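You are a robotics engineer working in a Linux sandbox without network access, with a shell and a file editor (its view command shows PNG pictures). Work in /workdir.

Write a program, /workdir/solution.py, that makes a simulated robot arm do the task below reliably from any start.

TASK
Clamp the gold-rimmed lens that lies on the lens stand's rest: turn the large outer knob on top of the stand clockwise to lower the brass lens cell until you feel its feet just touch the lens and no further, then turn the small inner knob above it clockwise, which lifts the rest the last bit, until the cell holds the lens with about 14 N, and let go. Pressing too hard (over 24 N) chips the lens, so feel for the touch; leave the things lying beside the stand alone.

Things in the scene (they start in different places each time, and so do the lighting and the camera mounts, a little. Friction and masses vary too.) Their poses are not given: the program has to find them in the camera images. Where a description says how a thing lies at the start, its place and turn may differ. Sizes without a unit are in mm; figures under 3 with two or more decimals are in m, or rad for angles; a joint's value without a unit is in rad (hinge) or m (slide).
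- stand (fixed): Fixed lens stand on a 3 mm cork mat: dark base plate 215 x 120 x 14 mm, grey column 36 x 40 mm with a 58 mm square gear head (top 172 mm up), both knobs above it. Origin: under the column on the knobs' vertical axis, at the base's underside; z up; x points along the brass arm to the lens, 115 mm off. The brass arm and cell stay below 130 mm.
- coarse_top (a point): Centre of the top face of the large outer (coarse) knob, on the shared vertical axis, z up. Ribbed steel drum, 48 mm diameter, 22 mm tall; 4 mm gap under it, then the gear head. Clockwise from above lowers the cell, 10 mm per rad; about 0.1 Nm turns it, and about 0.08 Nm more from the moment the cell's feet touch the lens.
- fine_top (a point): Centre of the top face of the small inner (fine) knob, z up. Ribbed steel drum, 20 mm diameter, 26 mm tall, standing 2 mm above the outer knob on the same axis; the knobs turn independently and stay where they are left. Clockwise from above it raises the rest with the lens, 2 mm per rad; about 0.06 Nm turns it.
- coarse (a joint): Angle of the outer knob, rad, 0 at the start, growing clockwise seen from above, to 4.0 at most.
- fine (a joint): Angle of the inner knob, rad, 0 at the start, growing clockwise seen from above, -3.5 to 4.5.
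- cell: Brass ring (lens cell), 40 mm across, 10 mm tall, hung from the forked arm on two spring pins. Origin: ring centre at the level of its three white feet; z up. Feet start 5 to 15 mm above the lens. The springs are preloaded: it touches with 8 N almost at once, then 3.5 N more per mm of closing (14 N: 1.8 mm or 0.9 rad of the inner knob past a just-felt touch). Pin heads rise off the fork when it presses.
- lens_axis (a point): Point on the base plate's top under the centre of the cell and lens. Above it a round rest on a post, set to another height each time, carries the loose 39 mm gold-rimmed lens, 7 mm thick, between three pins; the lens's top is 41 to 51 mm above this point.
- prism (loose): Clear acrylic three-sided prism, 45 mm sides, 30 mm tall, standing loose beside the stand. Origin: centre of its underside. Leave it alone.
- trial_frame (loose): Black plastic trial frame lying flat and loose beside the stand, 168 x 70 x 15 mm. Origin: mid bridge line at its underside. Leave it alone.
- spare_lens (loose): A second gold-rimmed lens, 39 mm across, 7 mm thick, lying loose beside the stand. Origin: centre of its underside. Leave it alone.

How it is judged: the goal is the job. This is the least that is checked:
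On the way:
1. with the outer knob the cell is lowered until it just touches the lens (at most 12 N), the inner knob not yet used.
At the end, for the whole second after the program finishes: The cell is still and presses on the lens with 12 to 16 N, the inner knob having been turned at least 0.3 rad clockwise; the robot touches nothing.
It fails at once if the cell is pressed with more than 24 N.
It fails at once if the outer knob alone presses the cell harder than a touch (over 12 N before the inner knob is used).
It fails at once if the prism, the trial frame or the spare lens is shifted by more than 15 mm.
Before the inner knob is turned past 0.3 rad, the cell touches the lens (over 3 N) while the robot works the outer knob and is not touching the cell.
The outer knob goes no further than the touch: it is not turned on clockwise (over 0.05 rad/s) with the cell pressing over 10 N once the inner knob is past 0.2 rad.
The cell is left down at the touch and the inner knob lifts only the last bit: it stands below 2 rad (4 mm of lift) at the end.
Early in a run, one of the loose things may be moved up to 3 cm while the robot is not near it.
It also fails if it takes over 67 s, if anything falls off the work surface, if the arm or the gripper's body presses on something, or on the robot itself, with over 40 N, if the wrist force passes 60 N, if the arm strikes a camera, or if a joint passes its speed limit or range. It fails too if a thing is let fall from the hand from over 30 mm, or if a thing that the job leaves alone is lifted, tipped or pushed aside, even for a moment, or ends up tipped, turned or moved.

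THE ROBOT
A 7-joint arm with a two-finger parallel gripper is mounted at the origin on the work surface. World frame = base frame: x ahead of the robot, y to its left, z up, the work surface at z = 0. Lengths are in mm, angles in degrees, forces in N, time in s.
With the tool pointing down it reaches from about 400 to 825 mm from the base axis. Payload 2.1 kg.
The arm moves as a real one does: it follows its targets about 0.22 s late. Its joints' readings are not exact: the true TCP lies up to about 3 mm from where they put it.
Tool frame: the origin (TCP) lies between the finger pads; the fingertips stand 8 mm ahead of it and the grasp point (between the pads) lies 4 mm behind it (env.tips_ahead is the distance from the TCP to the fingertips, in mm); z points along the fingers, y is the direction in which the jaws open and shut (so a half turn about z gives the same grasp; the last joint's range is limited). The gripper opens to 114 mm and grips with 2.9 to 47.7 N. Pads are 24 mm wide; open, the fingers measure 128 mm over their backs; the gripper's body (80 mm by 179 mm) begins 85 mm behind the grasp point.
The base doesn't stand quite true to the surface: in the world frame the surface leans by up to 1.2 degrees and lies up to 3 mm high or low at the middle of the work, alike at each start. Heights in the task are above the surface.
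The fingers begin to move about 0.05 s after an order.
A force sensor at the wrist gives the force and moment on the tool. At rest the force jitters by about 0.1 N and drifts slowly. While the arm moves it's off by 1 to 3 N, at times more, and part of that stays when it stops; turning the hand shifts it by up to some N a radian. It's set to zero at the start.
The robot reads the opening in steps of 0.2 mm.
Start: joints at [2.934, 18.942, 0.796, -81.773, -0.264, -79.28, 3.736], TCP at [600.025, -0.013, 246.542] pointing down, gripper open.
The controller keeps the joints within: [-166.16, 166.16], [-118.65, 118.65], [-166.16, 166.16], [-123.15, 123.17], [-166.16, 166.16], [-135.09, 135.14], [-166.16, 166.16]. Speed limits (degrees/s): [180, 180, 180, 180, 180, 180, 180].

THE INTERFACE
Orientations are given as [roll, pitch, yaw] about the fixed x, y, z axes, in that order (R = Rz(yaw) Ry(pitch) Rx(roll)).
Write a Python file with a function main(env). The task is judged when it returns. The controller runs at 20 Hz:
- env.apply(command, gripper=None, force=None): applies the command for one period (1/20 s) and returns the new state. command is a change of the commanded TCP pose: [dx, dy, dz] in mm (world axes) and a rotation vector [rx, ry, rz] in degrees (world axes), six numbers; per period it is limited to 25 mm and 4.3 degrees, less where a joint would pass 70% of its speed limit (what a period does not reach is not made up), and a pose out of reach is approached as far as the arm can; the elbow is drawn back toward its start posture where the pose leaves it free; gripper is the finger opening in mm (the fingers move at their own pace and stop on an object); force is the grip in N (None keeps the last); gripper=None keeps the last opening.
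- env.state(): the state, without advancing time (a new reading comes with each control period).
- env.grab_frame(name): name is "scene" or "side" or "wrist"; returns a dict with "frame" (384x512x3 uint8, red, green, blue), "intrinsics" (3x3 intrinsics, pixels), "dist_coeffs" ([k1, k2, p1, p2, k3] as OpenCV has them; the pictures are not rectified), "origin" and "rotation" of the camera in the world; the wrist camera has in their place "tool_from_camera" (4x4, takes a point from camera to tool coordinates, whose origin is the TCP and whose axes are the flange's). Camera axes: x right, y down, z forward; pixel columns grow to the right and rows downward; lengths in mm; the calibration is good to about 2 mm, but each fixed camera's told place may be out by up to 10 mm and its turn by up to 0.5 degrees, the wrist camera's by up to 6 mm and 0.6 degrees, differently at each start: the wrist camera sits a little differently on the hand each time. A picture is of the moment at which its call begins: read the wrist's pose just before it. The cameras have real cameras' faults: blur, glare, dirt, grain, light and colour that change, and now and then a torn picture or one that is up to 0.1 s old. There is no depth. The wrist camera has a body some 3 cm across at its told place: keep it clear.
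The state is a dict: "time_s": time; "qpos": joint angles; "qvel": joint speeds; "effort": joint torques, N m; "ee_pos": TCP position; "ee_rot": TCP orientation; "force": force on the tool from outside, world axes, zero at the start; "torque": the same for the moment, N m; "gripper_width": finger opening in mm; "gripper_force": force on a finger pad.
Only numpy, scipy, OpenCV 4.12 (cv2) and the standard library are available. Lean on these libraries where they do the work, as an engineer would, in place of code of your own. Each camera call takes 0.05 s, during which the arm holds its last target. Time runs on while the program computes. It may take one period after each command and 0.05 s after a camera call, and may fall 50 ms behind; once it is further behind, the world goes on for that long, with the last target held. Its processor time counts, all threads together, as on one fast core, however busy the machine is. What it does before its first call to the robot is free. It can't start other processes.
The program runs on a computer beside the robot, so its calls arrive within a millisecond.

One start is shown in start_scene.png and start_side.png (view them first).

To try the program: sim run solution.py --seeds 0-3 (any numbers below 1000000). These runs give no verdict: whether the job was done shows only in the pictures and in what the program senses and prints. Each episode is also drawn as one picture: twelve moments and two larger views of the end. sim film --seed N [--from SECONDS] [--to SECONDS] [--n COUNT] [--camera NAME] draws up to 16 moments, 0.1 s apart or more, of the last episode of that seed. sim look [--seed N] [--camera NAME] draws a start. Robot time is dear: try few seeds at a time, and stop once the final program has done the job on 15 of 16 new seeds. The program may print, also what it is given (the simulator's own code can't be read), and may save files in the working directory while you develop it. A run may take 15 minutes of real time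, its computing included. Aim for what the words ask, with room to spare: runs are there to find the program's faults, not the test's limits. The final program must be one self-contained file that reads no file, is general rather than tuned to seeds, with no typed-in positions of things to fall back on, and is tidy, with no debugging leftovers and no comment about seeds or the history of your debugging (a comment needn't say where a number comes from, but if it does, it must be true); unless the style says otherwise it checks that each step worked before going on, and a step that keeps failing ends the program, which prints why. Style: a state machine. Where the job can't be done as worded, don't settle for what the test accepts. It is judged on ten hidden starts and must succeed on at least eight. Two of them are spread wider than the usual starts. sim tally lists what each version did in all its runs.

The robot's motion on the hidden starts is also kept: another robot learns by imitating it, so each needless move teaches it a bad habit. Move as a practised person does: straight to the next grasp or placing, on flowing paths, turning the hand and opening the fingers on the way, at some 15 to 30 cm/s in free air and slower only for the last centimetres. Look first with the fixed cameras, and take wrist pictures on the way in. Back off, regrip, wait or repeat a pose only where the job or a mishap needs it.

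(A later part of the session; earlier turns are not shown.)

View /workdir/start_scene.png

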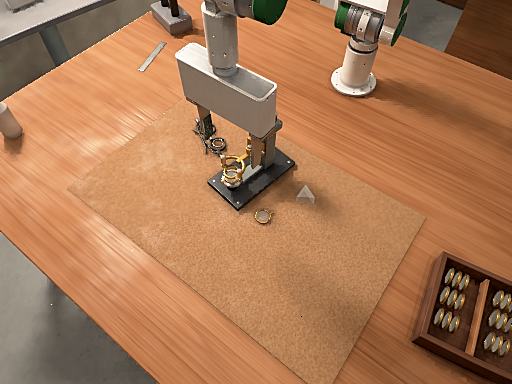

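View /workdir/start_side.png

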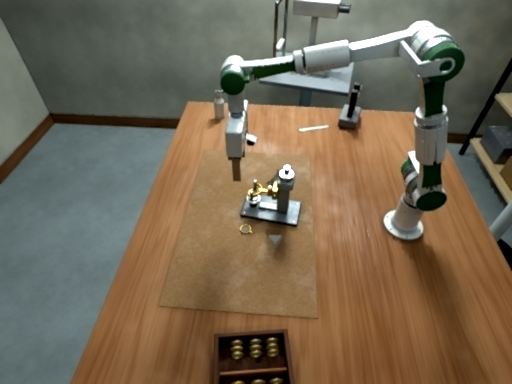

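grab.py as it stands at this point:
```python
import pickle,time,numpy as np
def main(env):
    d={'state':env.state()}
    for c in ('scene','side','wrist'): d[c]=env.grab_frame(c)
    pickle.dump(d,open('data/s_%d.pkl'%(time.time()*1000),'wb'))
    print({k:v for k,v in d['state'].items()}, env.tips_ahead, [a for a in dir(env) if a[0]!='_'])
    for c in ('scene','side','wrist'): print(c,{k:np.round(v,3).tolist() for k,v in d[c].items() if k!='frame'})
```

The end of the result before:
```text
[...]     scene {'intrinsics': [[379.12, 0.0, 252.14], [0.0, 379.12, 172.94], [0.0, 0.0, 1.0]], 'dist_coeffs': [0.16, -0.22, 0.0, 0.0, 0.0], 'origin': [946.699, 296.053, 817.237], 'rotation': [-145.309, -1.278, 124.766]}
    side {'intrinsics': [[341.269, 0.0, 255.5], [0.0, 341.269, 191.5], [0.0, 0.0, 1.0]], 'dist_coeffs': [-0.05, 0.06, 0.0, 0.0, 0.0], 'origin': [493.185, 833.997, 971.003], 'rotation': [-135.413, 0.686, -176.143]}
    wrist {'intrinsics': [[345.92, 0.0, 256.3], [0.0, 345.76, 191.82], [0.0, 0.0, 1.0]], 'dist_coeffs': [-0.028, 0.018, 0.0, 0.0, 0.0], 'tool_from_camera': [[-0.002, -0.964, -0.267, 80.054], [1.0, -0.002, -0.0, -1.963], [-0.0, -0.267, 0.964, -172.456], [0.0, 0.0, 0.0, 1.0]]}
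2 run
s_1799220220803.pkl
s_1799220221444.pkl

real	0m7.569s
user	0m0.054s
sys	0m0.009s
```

```bash
cd /workdir; sed -i '/print/d' grab.py; sim run grab.py --seeds 2-31 | tail -2; i=0; for f in $(ls data/s_*.pkl | sort); do mv $f data/start_$i.pkl; i=$((i+1)); done; python3 -c "
import cv2,numpy as np,pickle
D=[pickle.load(open(f'data/start_{i}.pkl','rb')) for i in range(32)]
for c,(y0,y1,x0,x1) in dict(scene=(60,340,90,400),side=(120,320,170,350)).items():
    I=[d[c]['frame'][y0:y1,x0:x1,::-1] for d in D]
    if c=='side': I=[cv2.resize(i,None,fx=1.4,fy=1.4,interpolation=cv2.INTER_CUBIC) for i in I]
    cv2.imwrite(f'm_{c}.png',np.vstack([np.hstack(I[6*k:6*k+6]) for k in range(5)]))
I=[cv2.resize(d['wrist']['frame'][...,::-1],None,fx=.6,fy=.6,interpolation=cv2.INTER_AREA) for d in D]
cv2.imwrite(f'm_wrist.png',np.vstack([np.hstack(I[6*k:6*k+6]) for k in range(5)]))
for d in D[:8]: print(np.round(d['wrist']['tool_from_camera'],3).tolist(), d['state']['ee_pos'])
"
```

View /workdir/m_scene.png

View /workdir/m_side.png

View /workdir/m_wrist.png

```text
  peaks (forces smoothed over 0.04 s; joint_speed as a share of its limit): {'wrist_N': 0.7, 'joint_speed': 0.01}
30 run
[[-0.002, -0.964, -0.267, 80.055], [1.0, -0.002, -0.0, -1.972], [-0.0, -0.267, 0.964, -172.458], [0.0, 0.0, 0.0, 1.0]] [599.45792924   4.63575883 244.36301545]
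[[-0.002, -0.964, -0.267, 80.054], [1.0, -0.002, -0.0, -1.963], [-0.0, -0.267, 0.964, -172.456], [0.0, 0.0, 0.0, 1.0]] [599.46070597   4.63537774 244.35627125]
[[-0.002, -0.964, -0.267, 80.061], [1.0, -0.002, -0.0, -1.956], [-0.0, -0.267, 0.964, -172.452], [0.0, 0.0, 0.0, 1.0]] [599.46568498   4.64140669 244.35905915]
[[-0.002, -0.964, -0.267, 80.055], [1.0, -0.002, -0.0, -1.968], [-0.0, -0.267, 0.964, -172.457], [0.0, 0.0, 0.0, 1.0]] [599.46132224   4.63870385 244.35910627]
[[-0.002, -0.964, -0.267, 80.061], [1.0, -0.002, -0.0, -1.962], [-0.0, -0.267, 0.964, -172.454], [0.0, 0.0, 0.0, 1.0]] [599.45394513   4.63814434 244.35815566]
[[-0.002, -0.964, -0.267, 80.052], [1.0, -0.002, -0.0, -1.962], [-0.0, -0.267, 0.964, -172.456], [0.0, 0.0, 0.0, 1.0]] [599.46409746   4.63847493 244.36093082]
[[-0.002, -0.964, -0.267, 80.053], [1.0, -0.002, -0.0, -1.965], [-0.0, -0.267, 0.964, -172.457], [0.0, 0.0, 0.0, 1.0]] [599.46333344   4.62793528 244.36269993]
[[-0.002, -0.964, -0.267, 80.047], [1.0, -0.002, -0.0, -1.956], [-0.0, -0.267, 0.964, -172.456], [0.0, 0.0, 0.0, 1.0]] [599.45378176   4.63177766 244.35243681]
```

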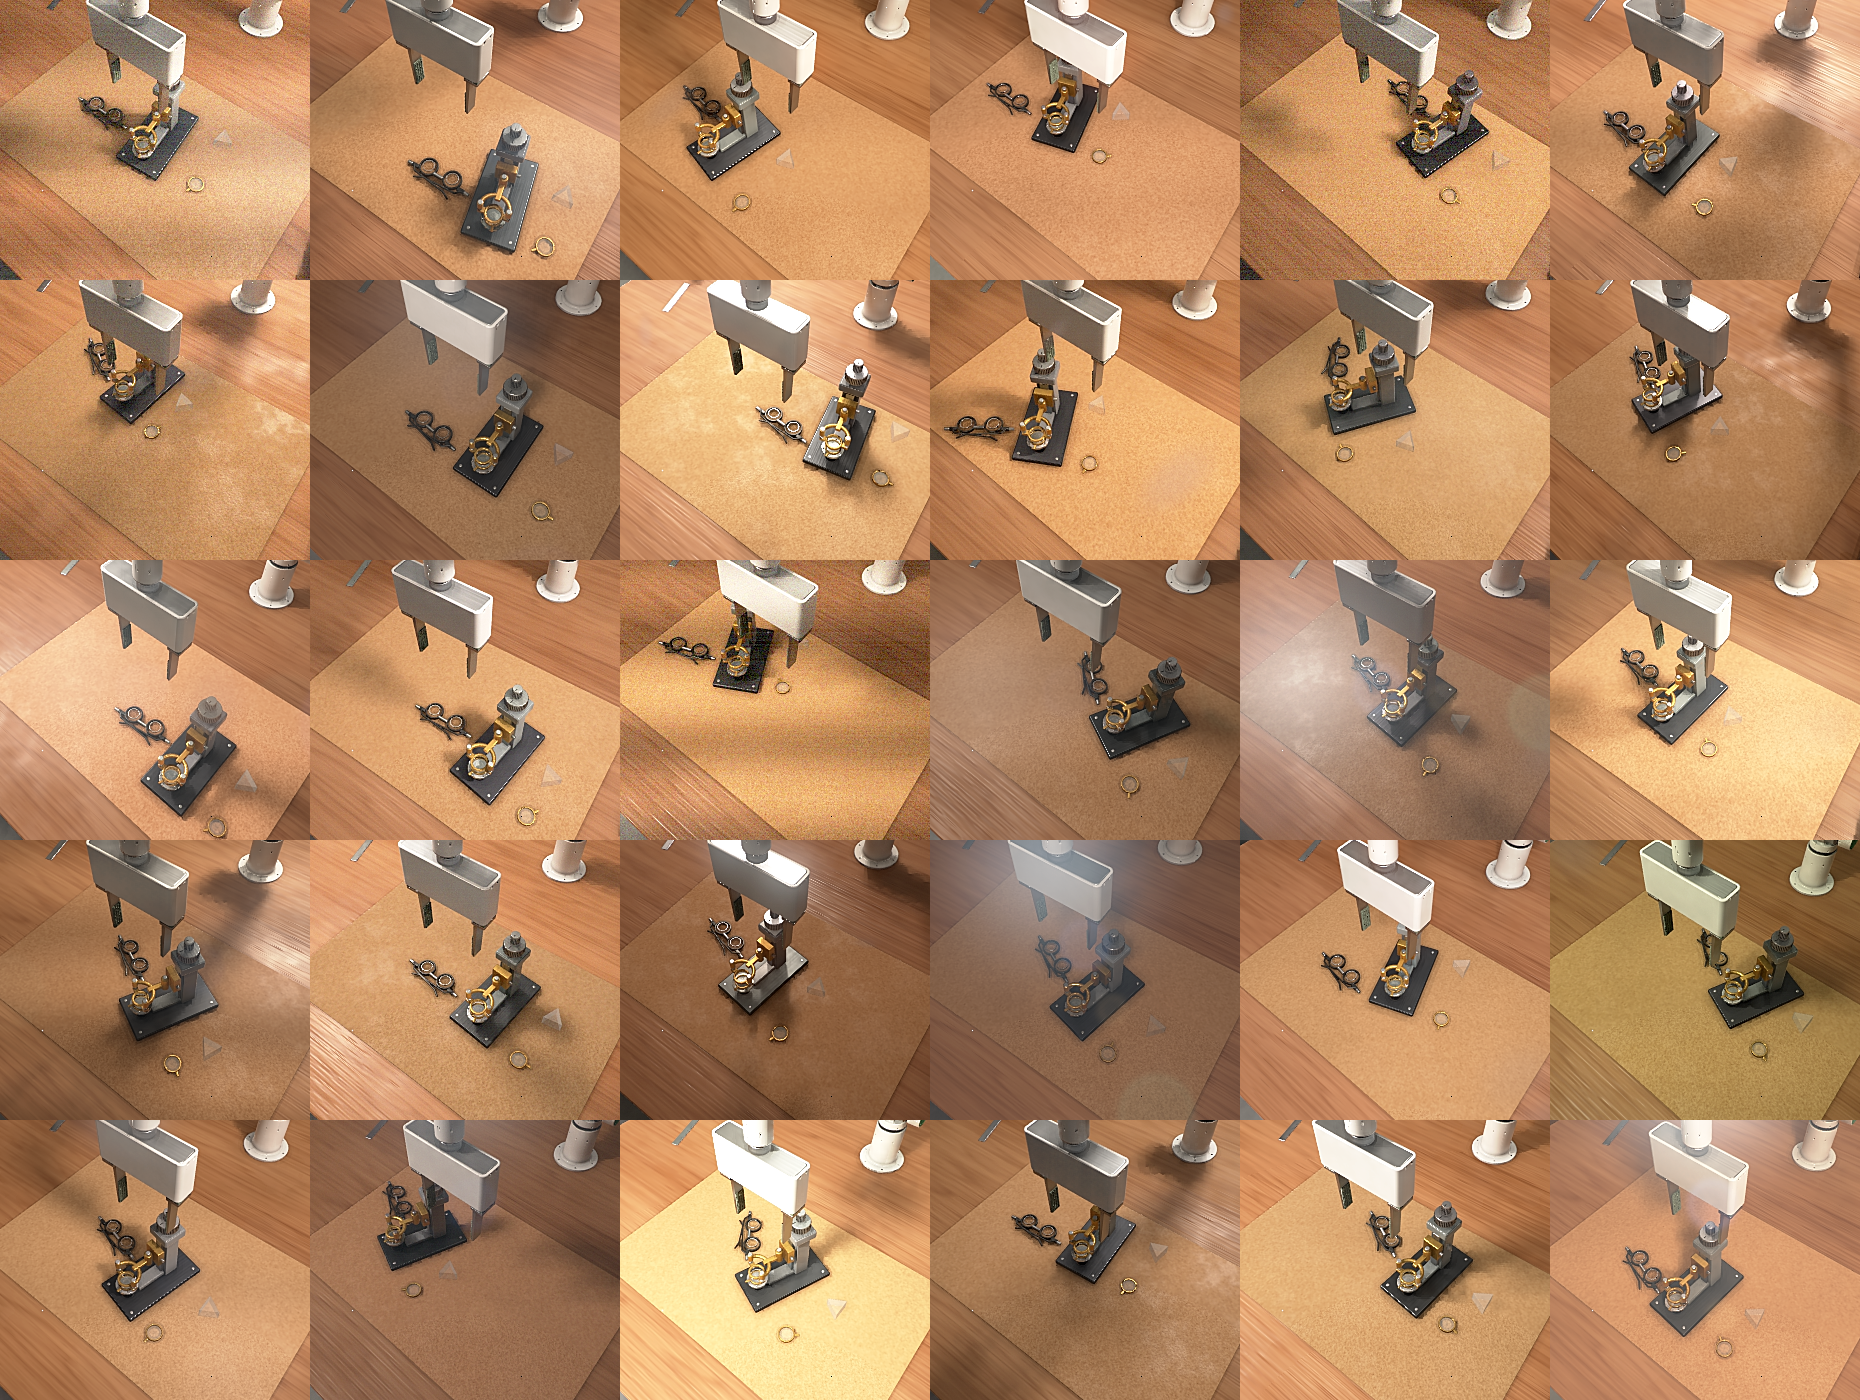

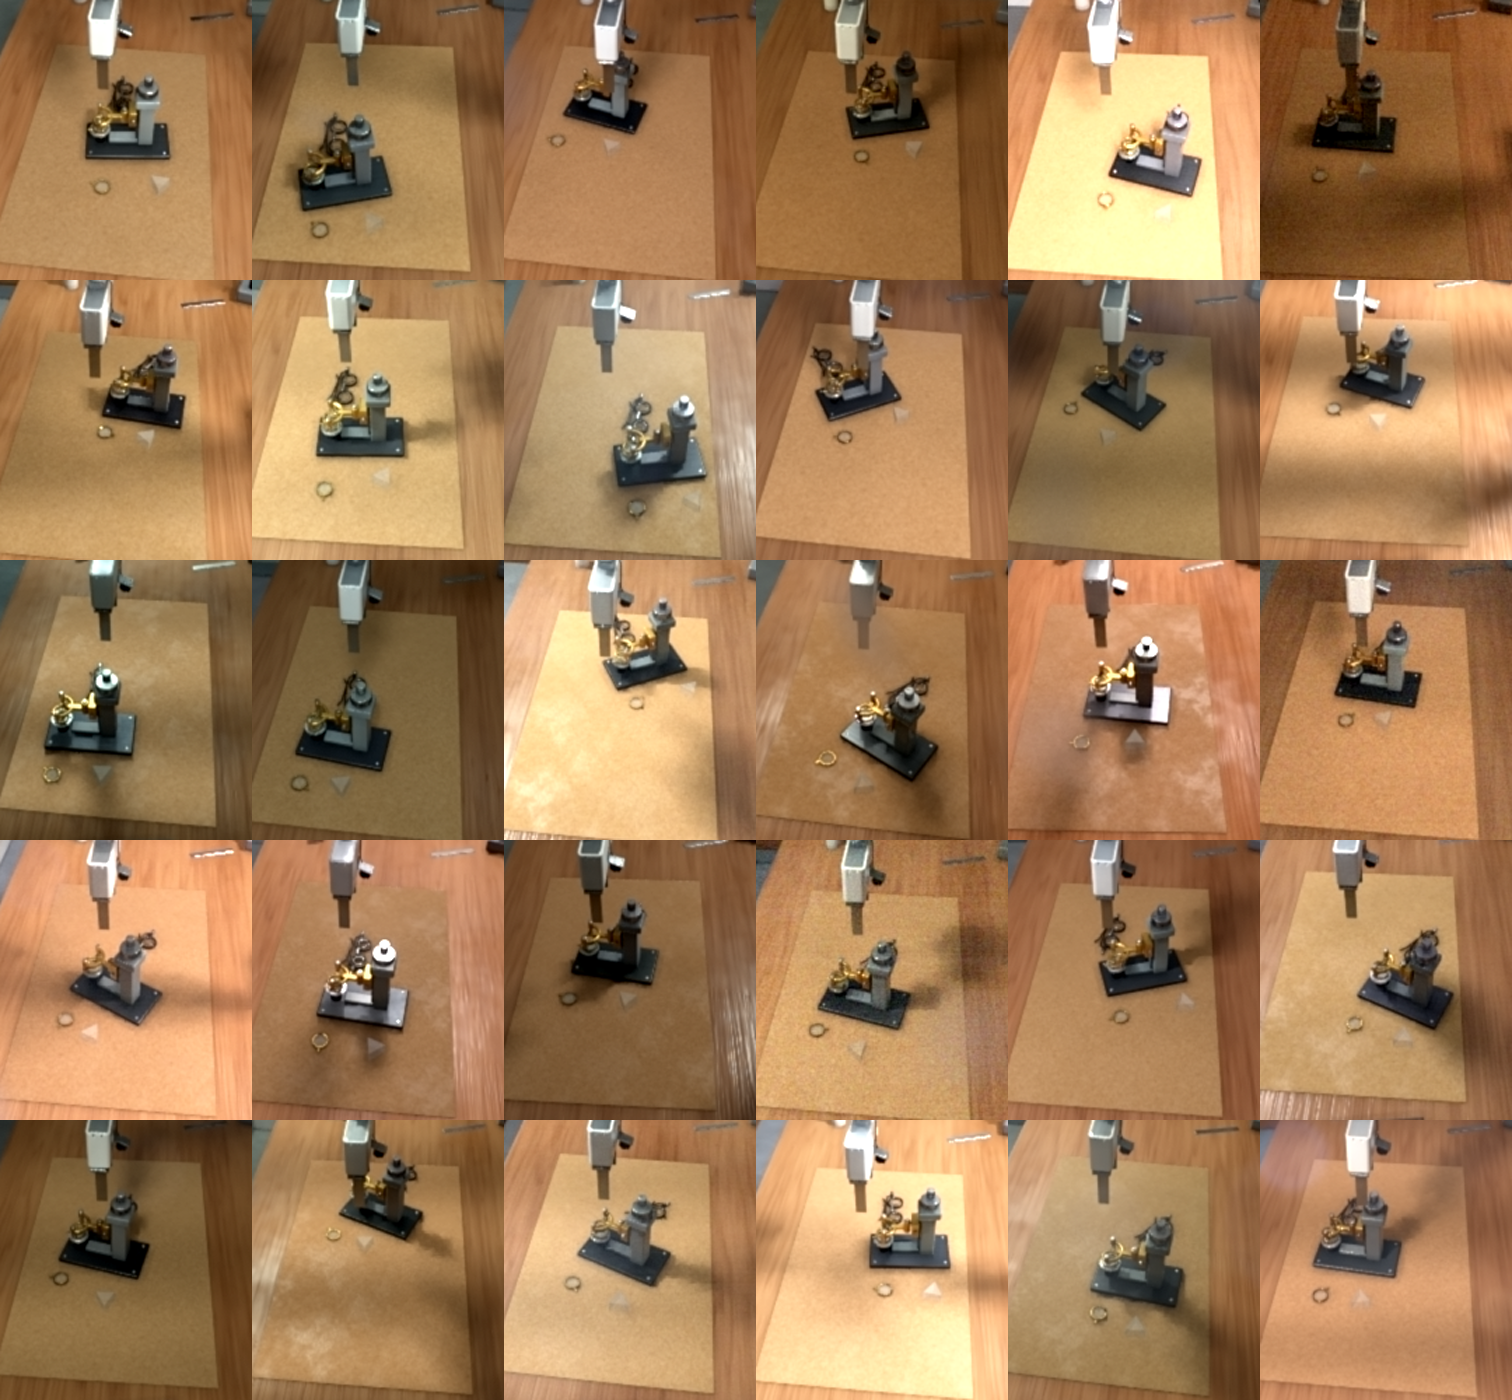

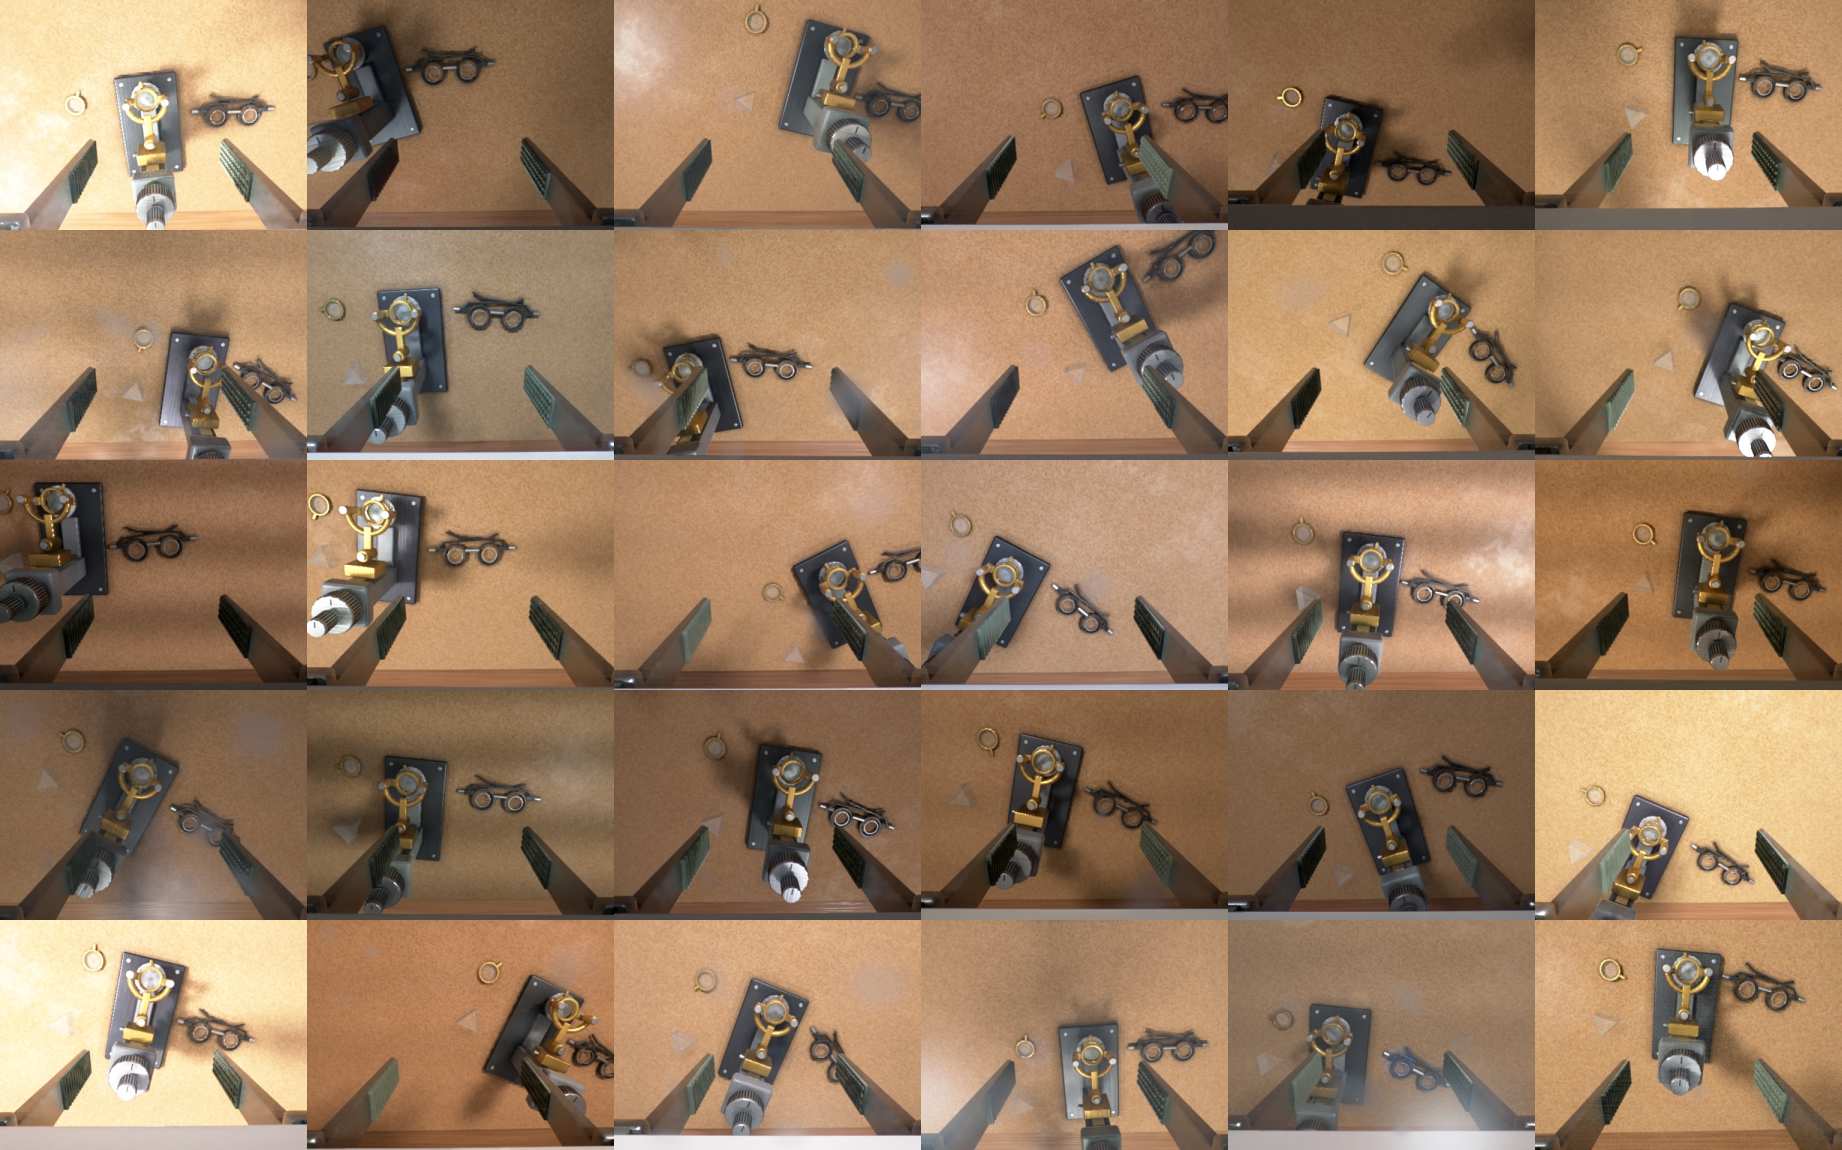

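```bash
cd /workdir; cat > dev.py <<'E'
import cv2,numpy as np,pickle
from scipy.spatial.transform import Rotation as Rot
def load(i): return pickle.load(open(f'data/start_{i}.pkl','rb'))
def eul(e): return Rot.from_euler('xyz',e,degrees=True).as_matrix()
def tile(I,n):
    I=list(I)
    while len(I)%n: I.append(np.zeros_like(I[0]))
    return np.vstack([np.hstack(I[k:k+n]) for k in range(0,len(I),n)])
E
python3 -c "
from dev import *
cv2.imwrite('m.png',np.vstack([cv2.resize(load(i)['wrist']['frame'][40:,:,::-1],None,fx=3,fy=3,interpolation=cv2.INTER_CUBIC) for i in (5,17)]))
def ch(f):
    f=cv2.GaussianBlur(f.astype(np.float32),(0,0),1)+8
    g=np.log(f[...,2]/f[...,0]); return np.clip((g+1.1)*180,0,255).astype(np.uint8)
cv2.imwrite('m2.png',tile([ch(load(i)[c]['frame']) for i in (4,16,21,25) for c in ('scene','side','wrist')],3))
"
```

View /workdir/m.png

View /workdir/m2.png

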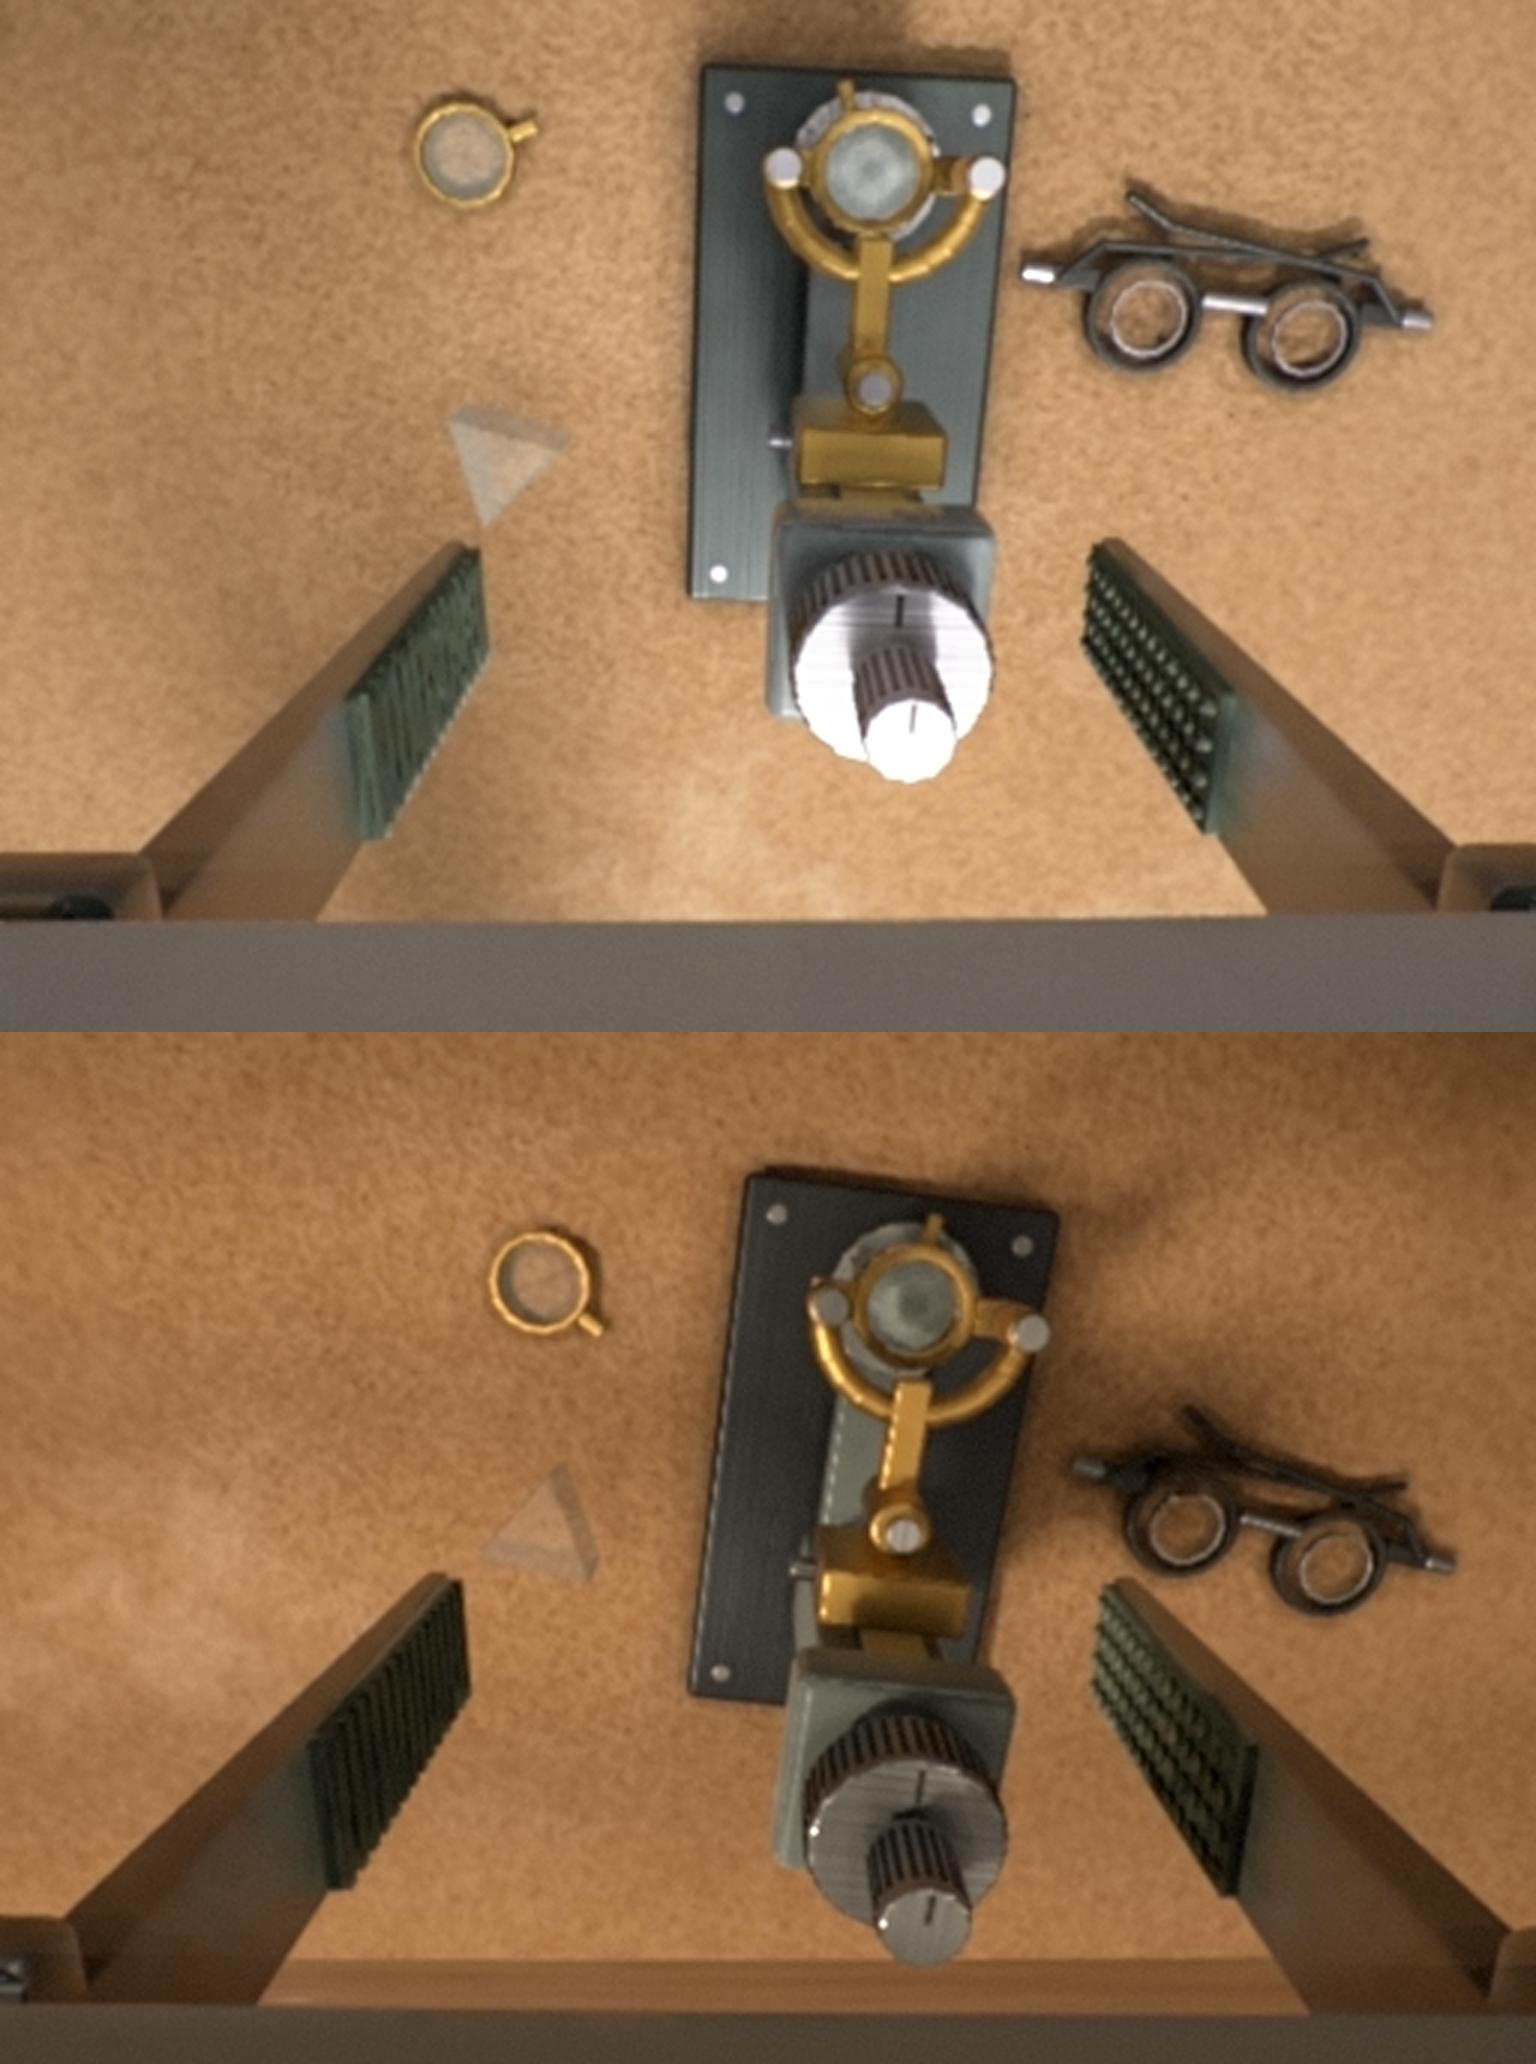

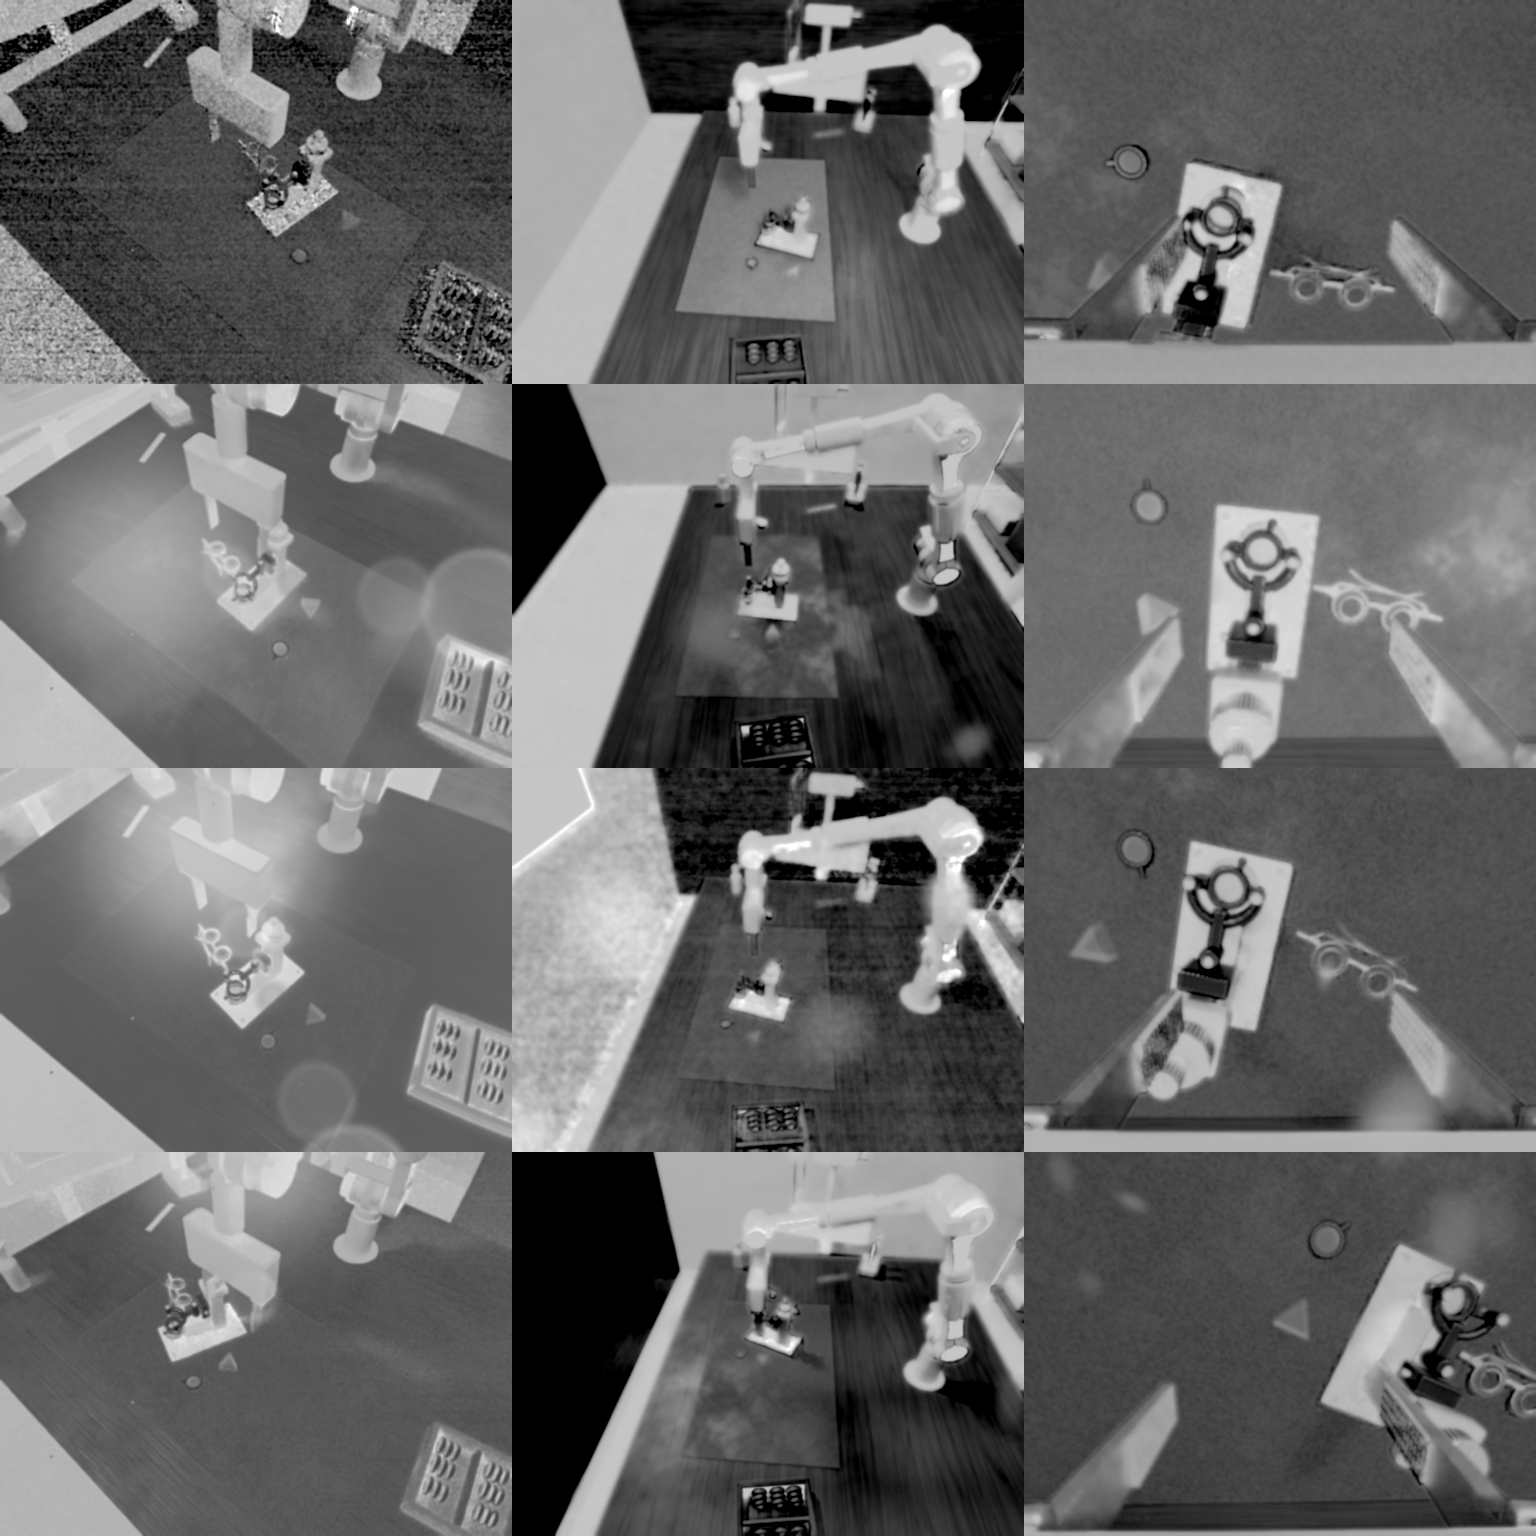

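```bash
cd /workdir; python3 -c "
from dev import *
def back(d,u,v,z):
    w=d['wrist'];s=d['state'];T=np.eye(4);T[:3,:3]=eul(s['ee_rot']);T[:3,3]=s['ee_pos'];T=T@np.array(w['tool_from_camera'])
    n=cv2.undistortPoints(np.array([[[u,v]]],float),np.array(w['intrinsics']),np.array(w['dist_coeffs']))[0,0]
    r=T[:3,:3]@[*n,1];return (T[:3,3]+r*(z-T[2,3])/r[2])[:2].round(1)
d=load(5)
for n,u,v,z in [('c1',702,66,17),('c2',1017,79,17),('c3',688,599,17),('fine',910,741,229),('coarse',893,667,201),('cell',872,172,75),('head',775,512,175),('head',995,520,175),('head',767,715,175),('s1',734,102,17),('s2',982,114,17),('s3',718,574,17),('blk',797,427,125),('blk',945,488,125)]: print(n,back(d,(u-1)/3,40+(v-1)/3,z))
d=load(17)
for n,u,v,z in [('c1',748,1173,17),('c2',1060,1212,17),('c3',688,1695,17),('fine',924,1926,229),('coarse',906,1846,201),('cell',914,1305,75)]: print(n,back(d,(u-1)/3,40+(v-1033)/3,z))
I=[]
for i in (0,5,17,27,28,16):
    d=load(i);w=d['wrist'];f=cv2.undistort(w['frame'],np.array(w['intrinsics']),np.array(w['dist_coeffs']))
    f=cv2.resize(f[...,::-1],None,fx=4,fy=4,interpolation=cv2.INTER_CUBIC)
    T=np.linalg.inv(w['tool_from_camera']);K=np.array(w['intrinsics'])
    for s in (-1,1):
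        P=np.array([[12,s*56.8,-40],[12,s*56.8,8],[-12,s*56.8,8],[-12,s*56.8,-40]])
        p=(P@T[:3,:3].T+T[:3,3])@K.T;p=p[:,:2]/p[:,2:]*4+1.5
        cv2.polylines(f,[p.astype(np.int32)],True,(0,0,255),1)
    I.append(f[820:1440,250:1800])
cv2.imwrite('m.png',cv2.resize(tile(I,2),None,fx=.65,fy=.65,interpolation=cv2.INTER_AREA))
"
```

View /workdir/m.png

```text
c1 [715.7  32.8]
c2 [711.5 -81.8]
c3 [506.8  42. ]
fine [567.4 -21.8]
coarse [569.7 -21.3]
cell [678.7 -24.7]
head [598.3   5.8]
head [596.4 -48.3]
head [542.6   7.8]
s1 [703.3  21.3]
s2 [699.2 -69.7]
s3 [518.   29.4]
blk [ 6.074e+02 -4.000e-01]
blk [589.  -44.1]
c1 [689.5  16.2]
c2 [ 675.9 -100.1]
c3 [477.5  42.6]
fine [530.5 -26.2]
coarse [530.9 -25.7]
cell [646.9 -39.2]
```

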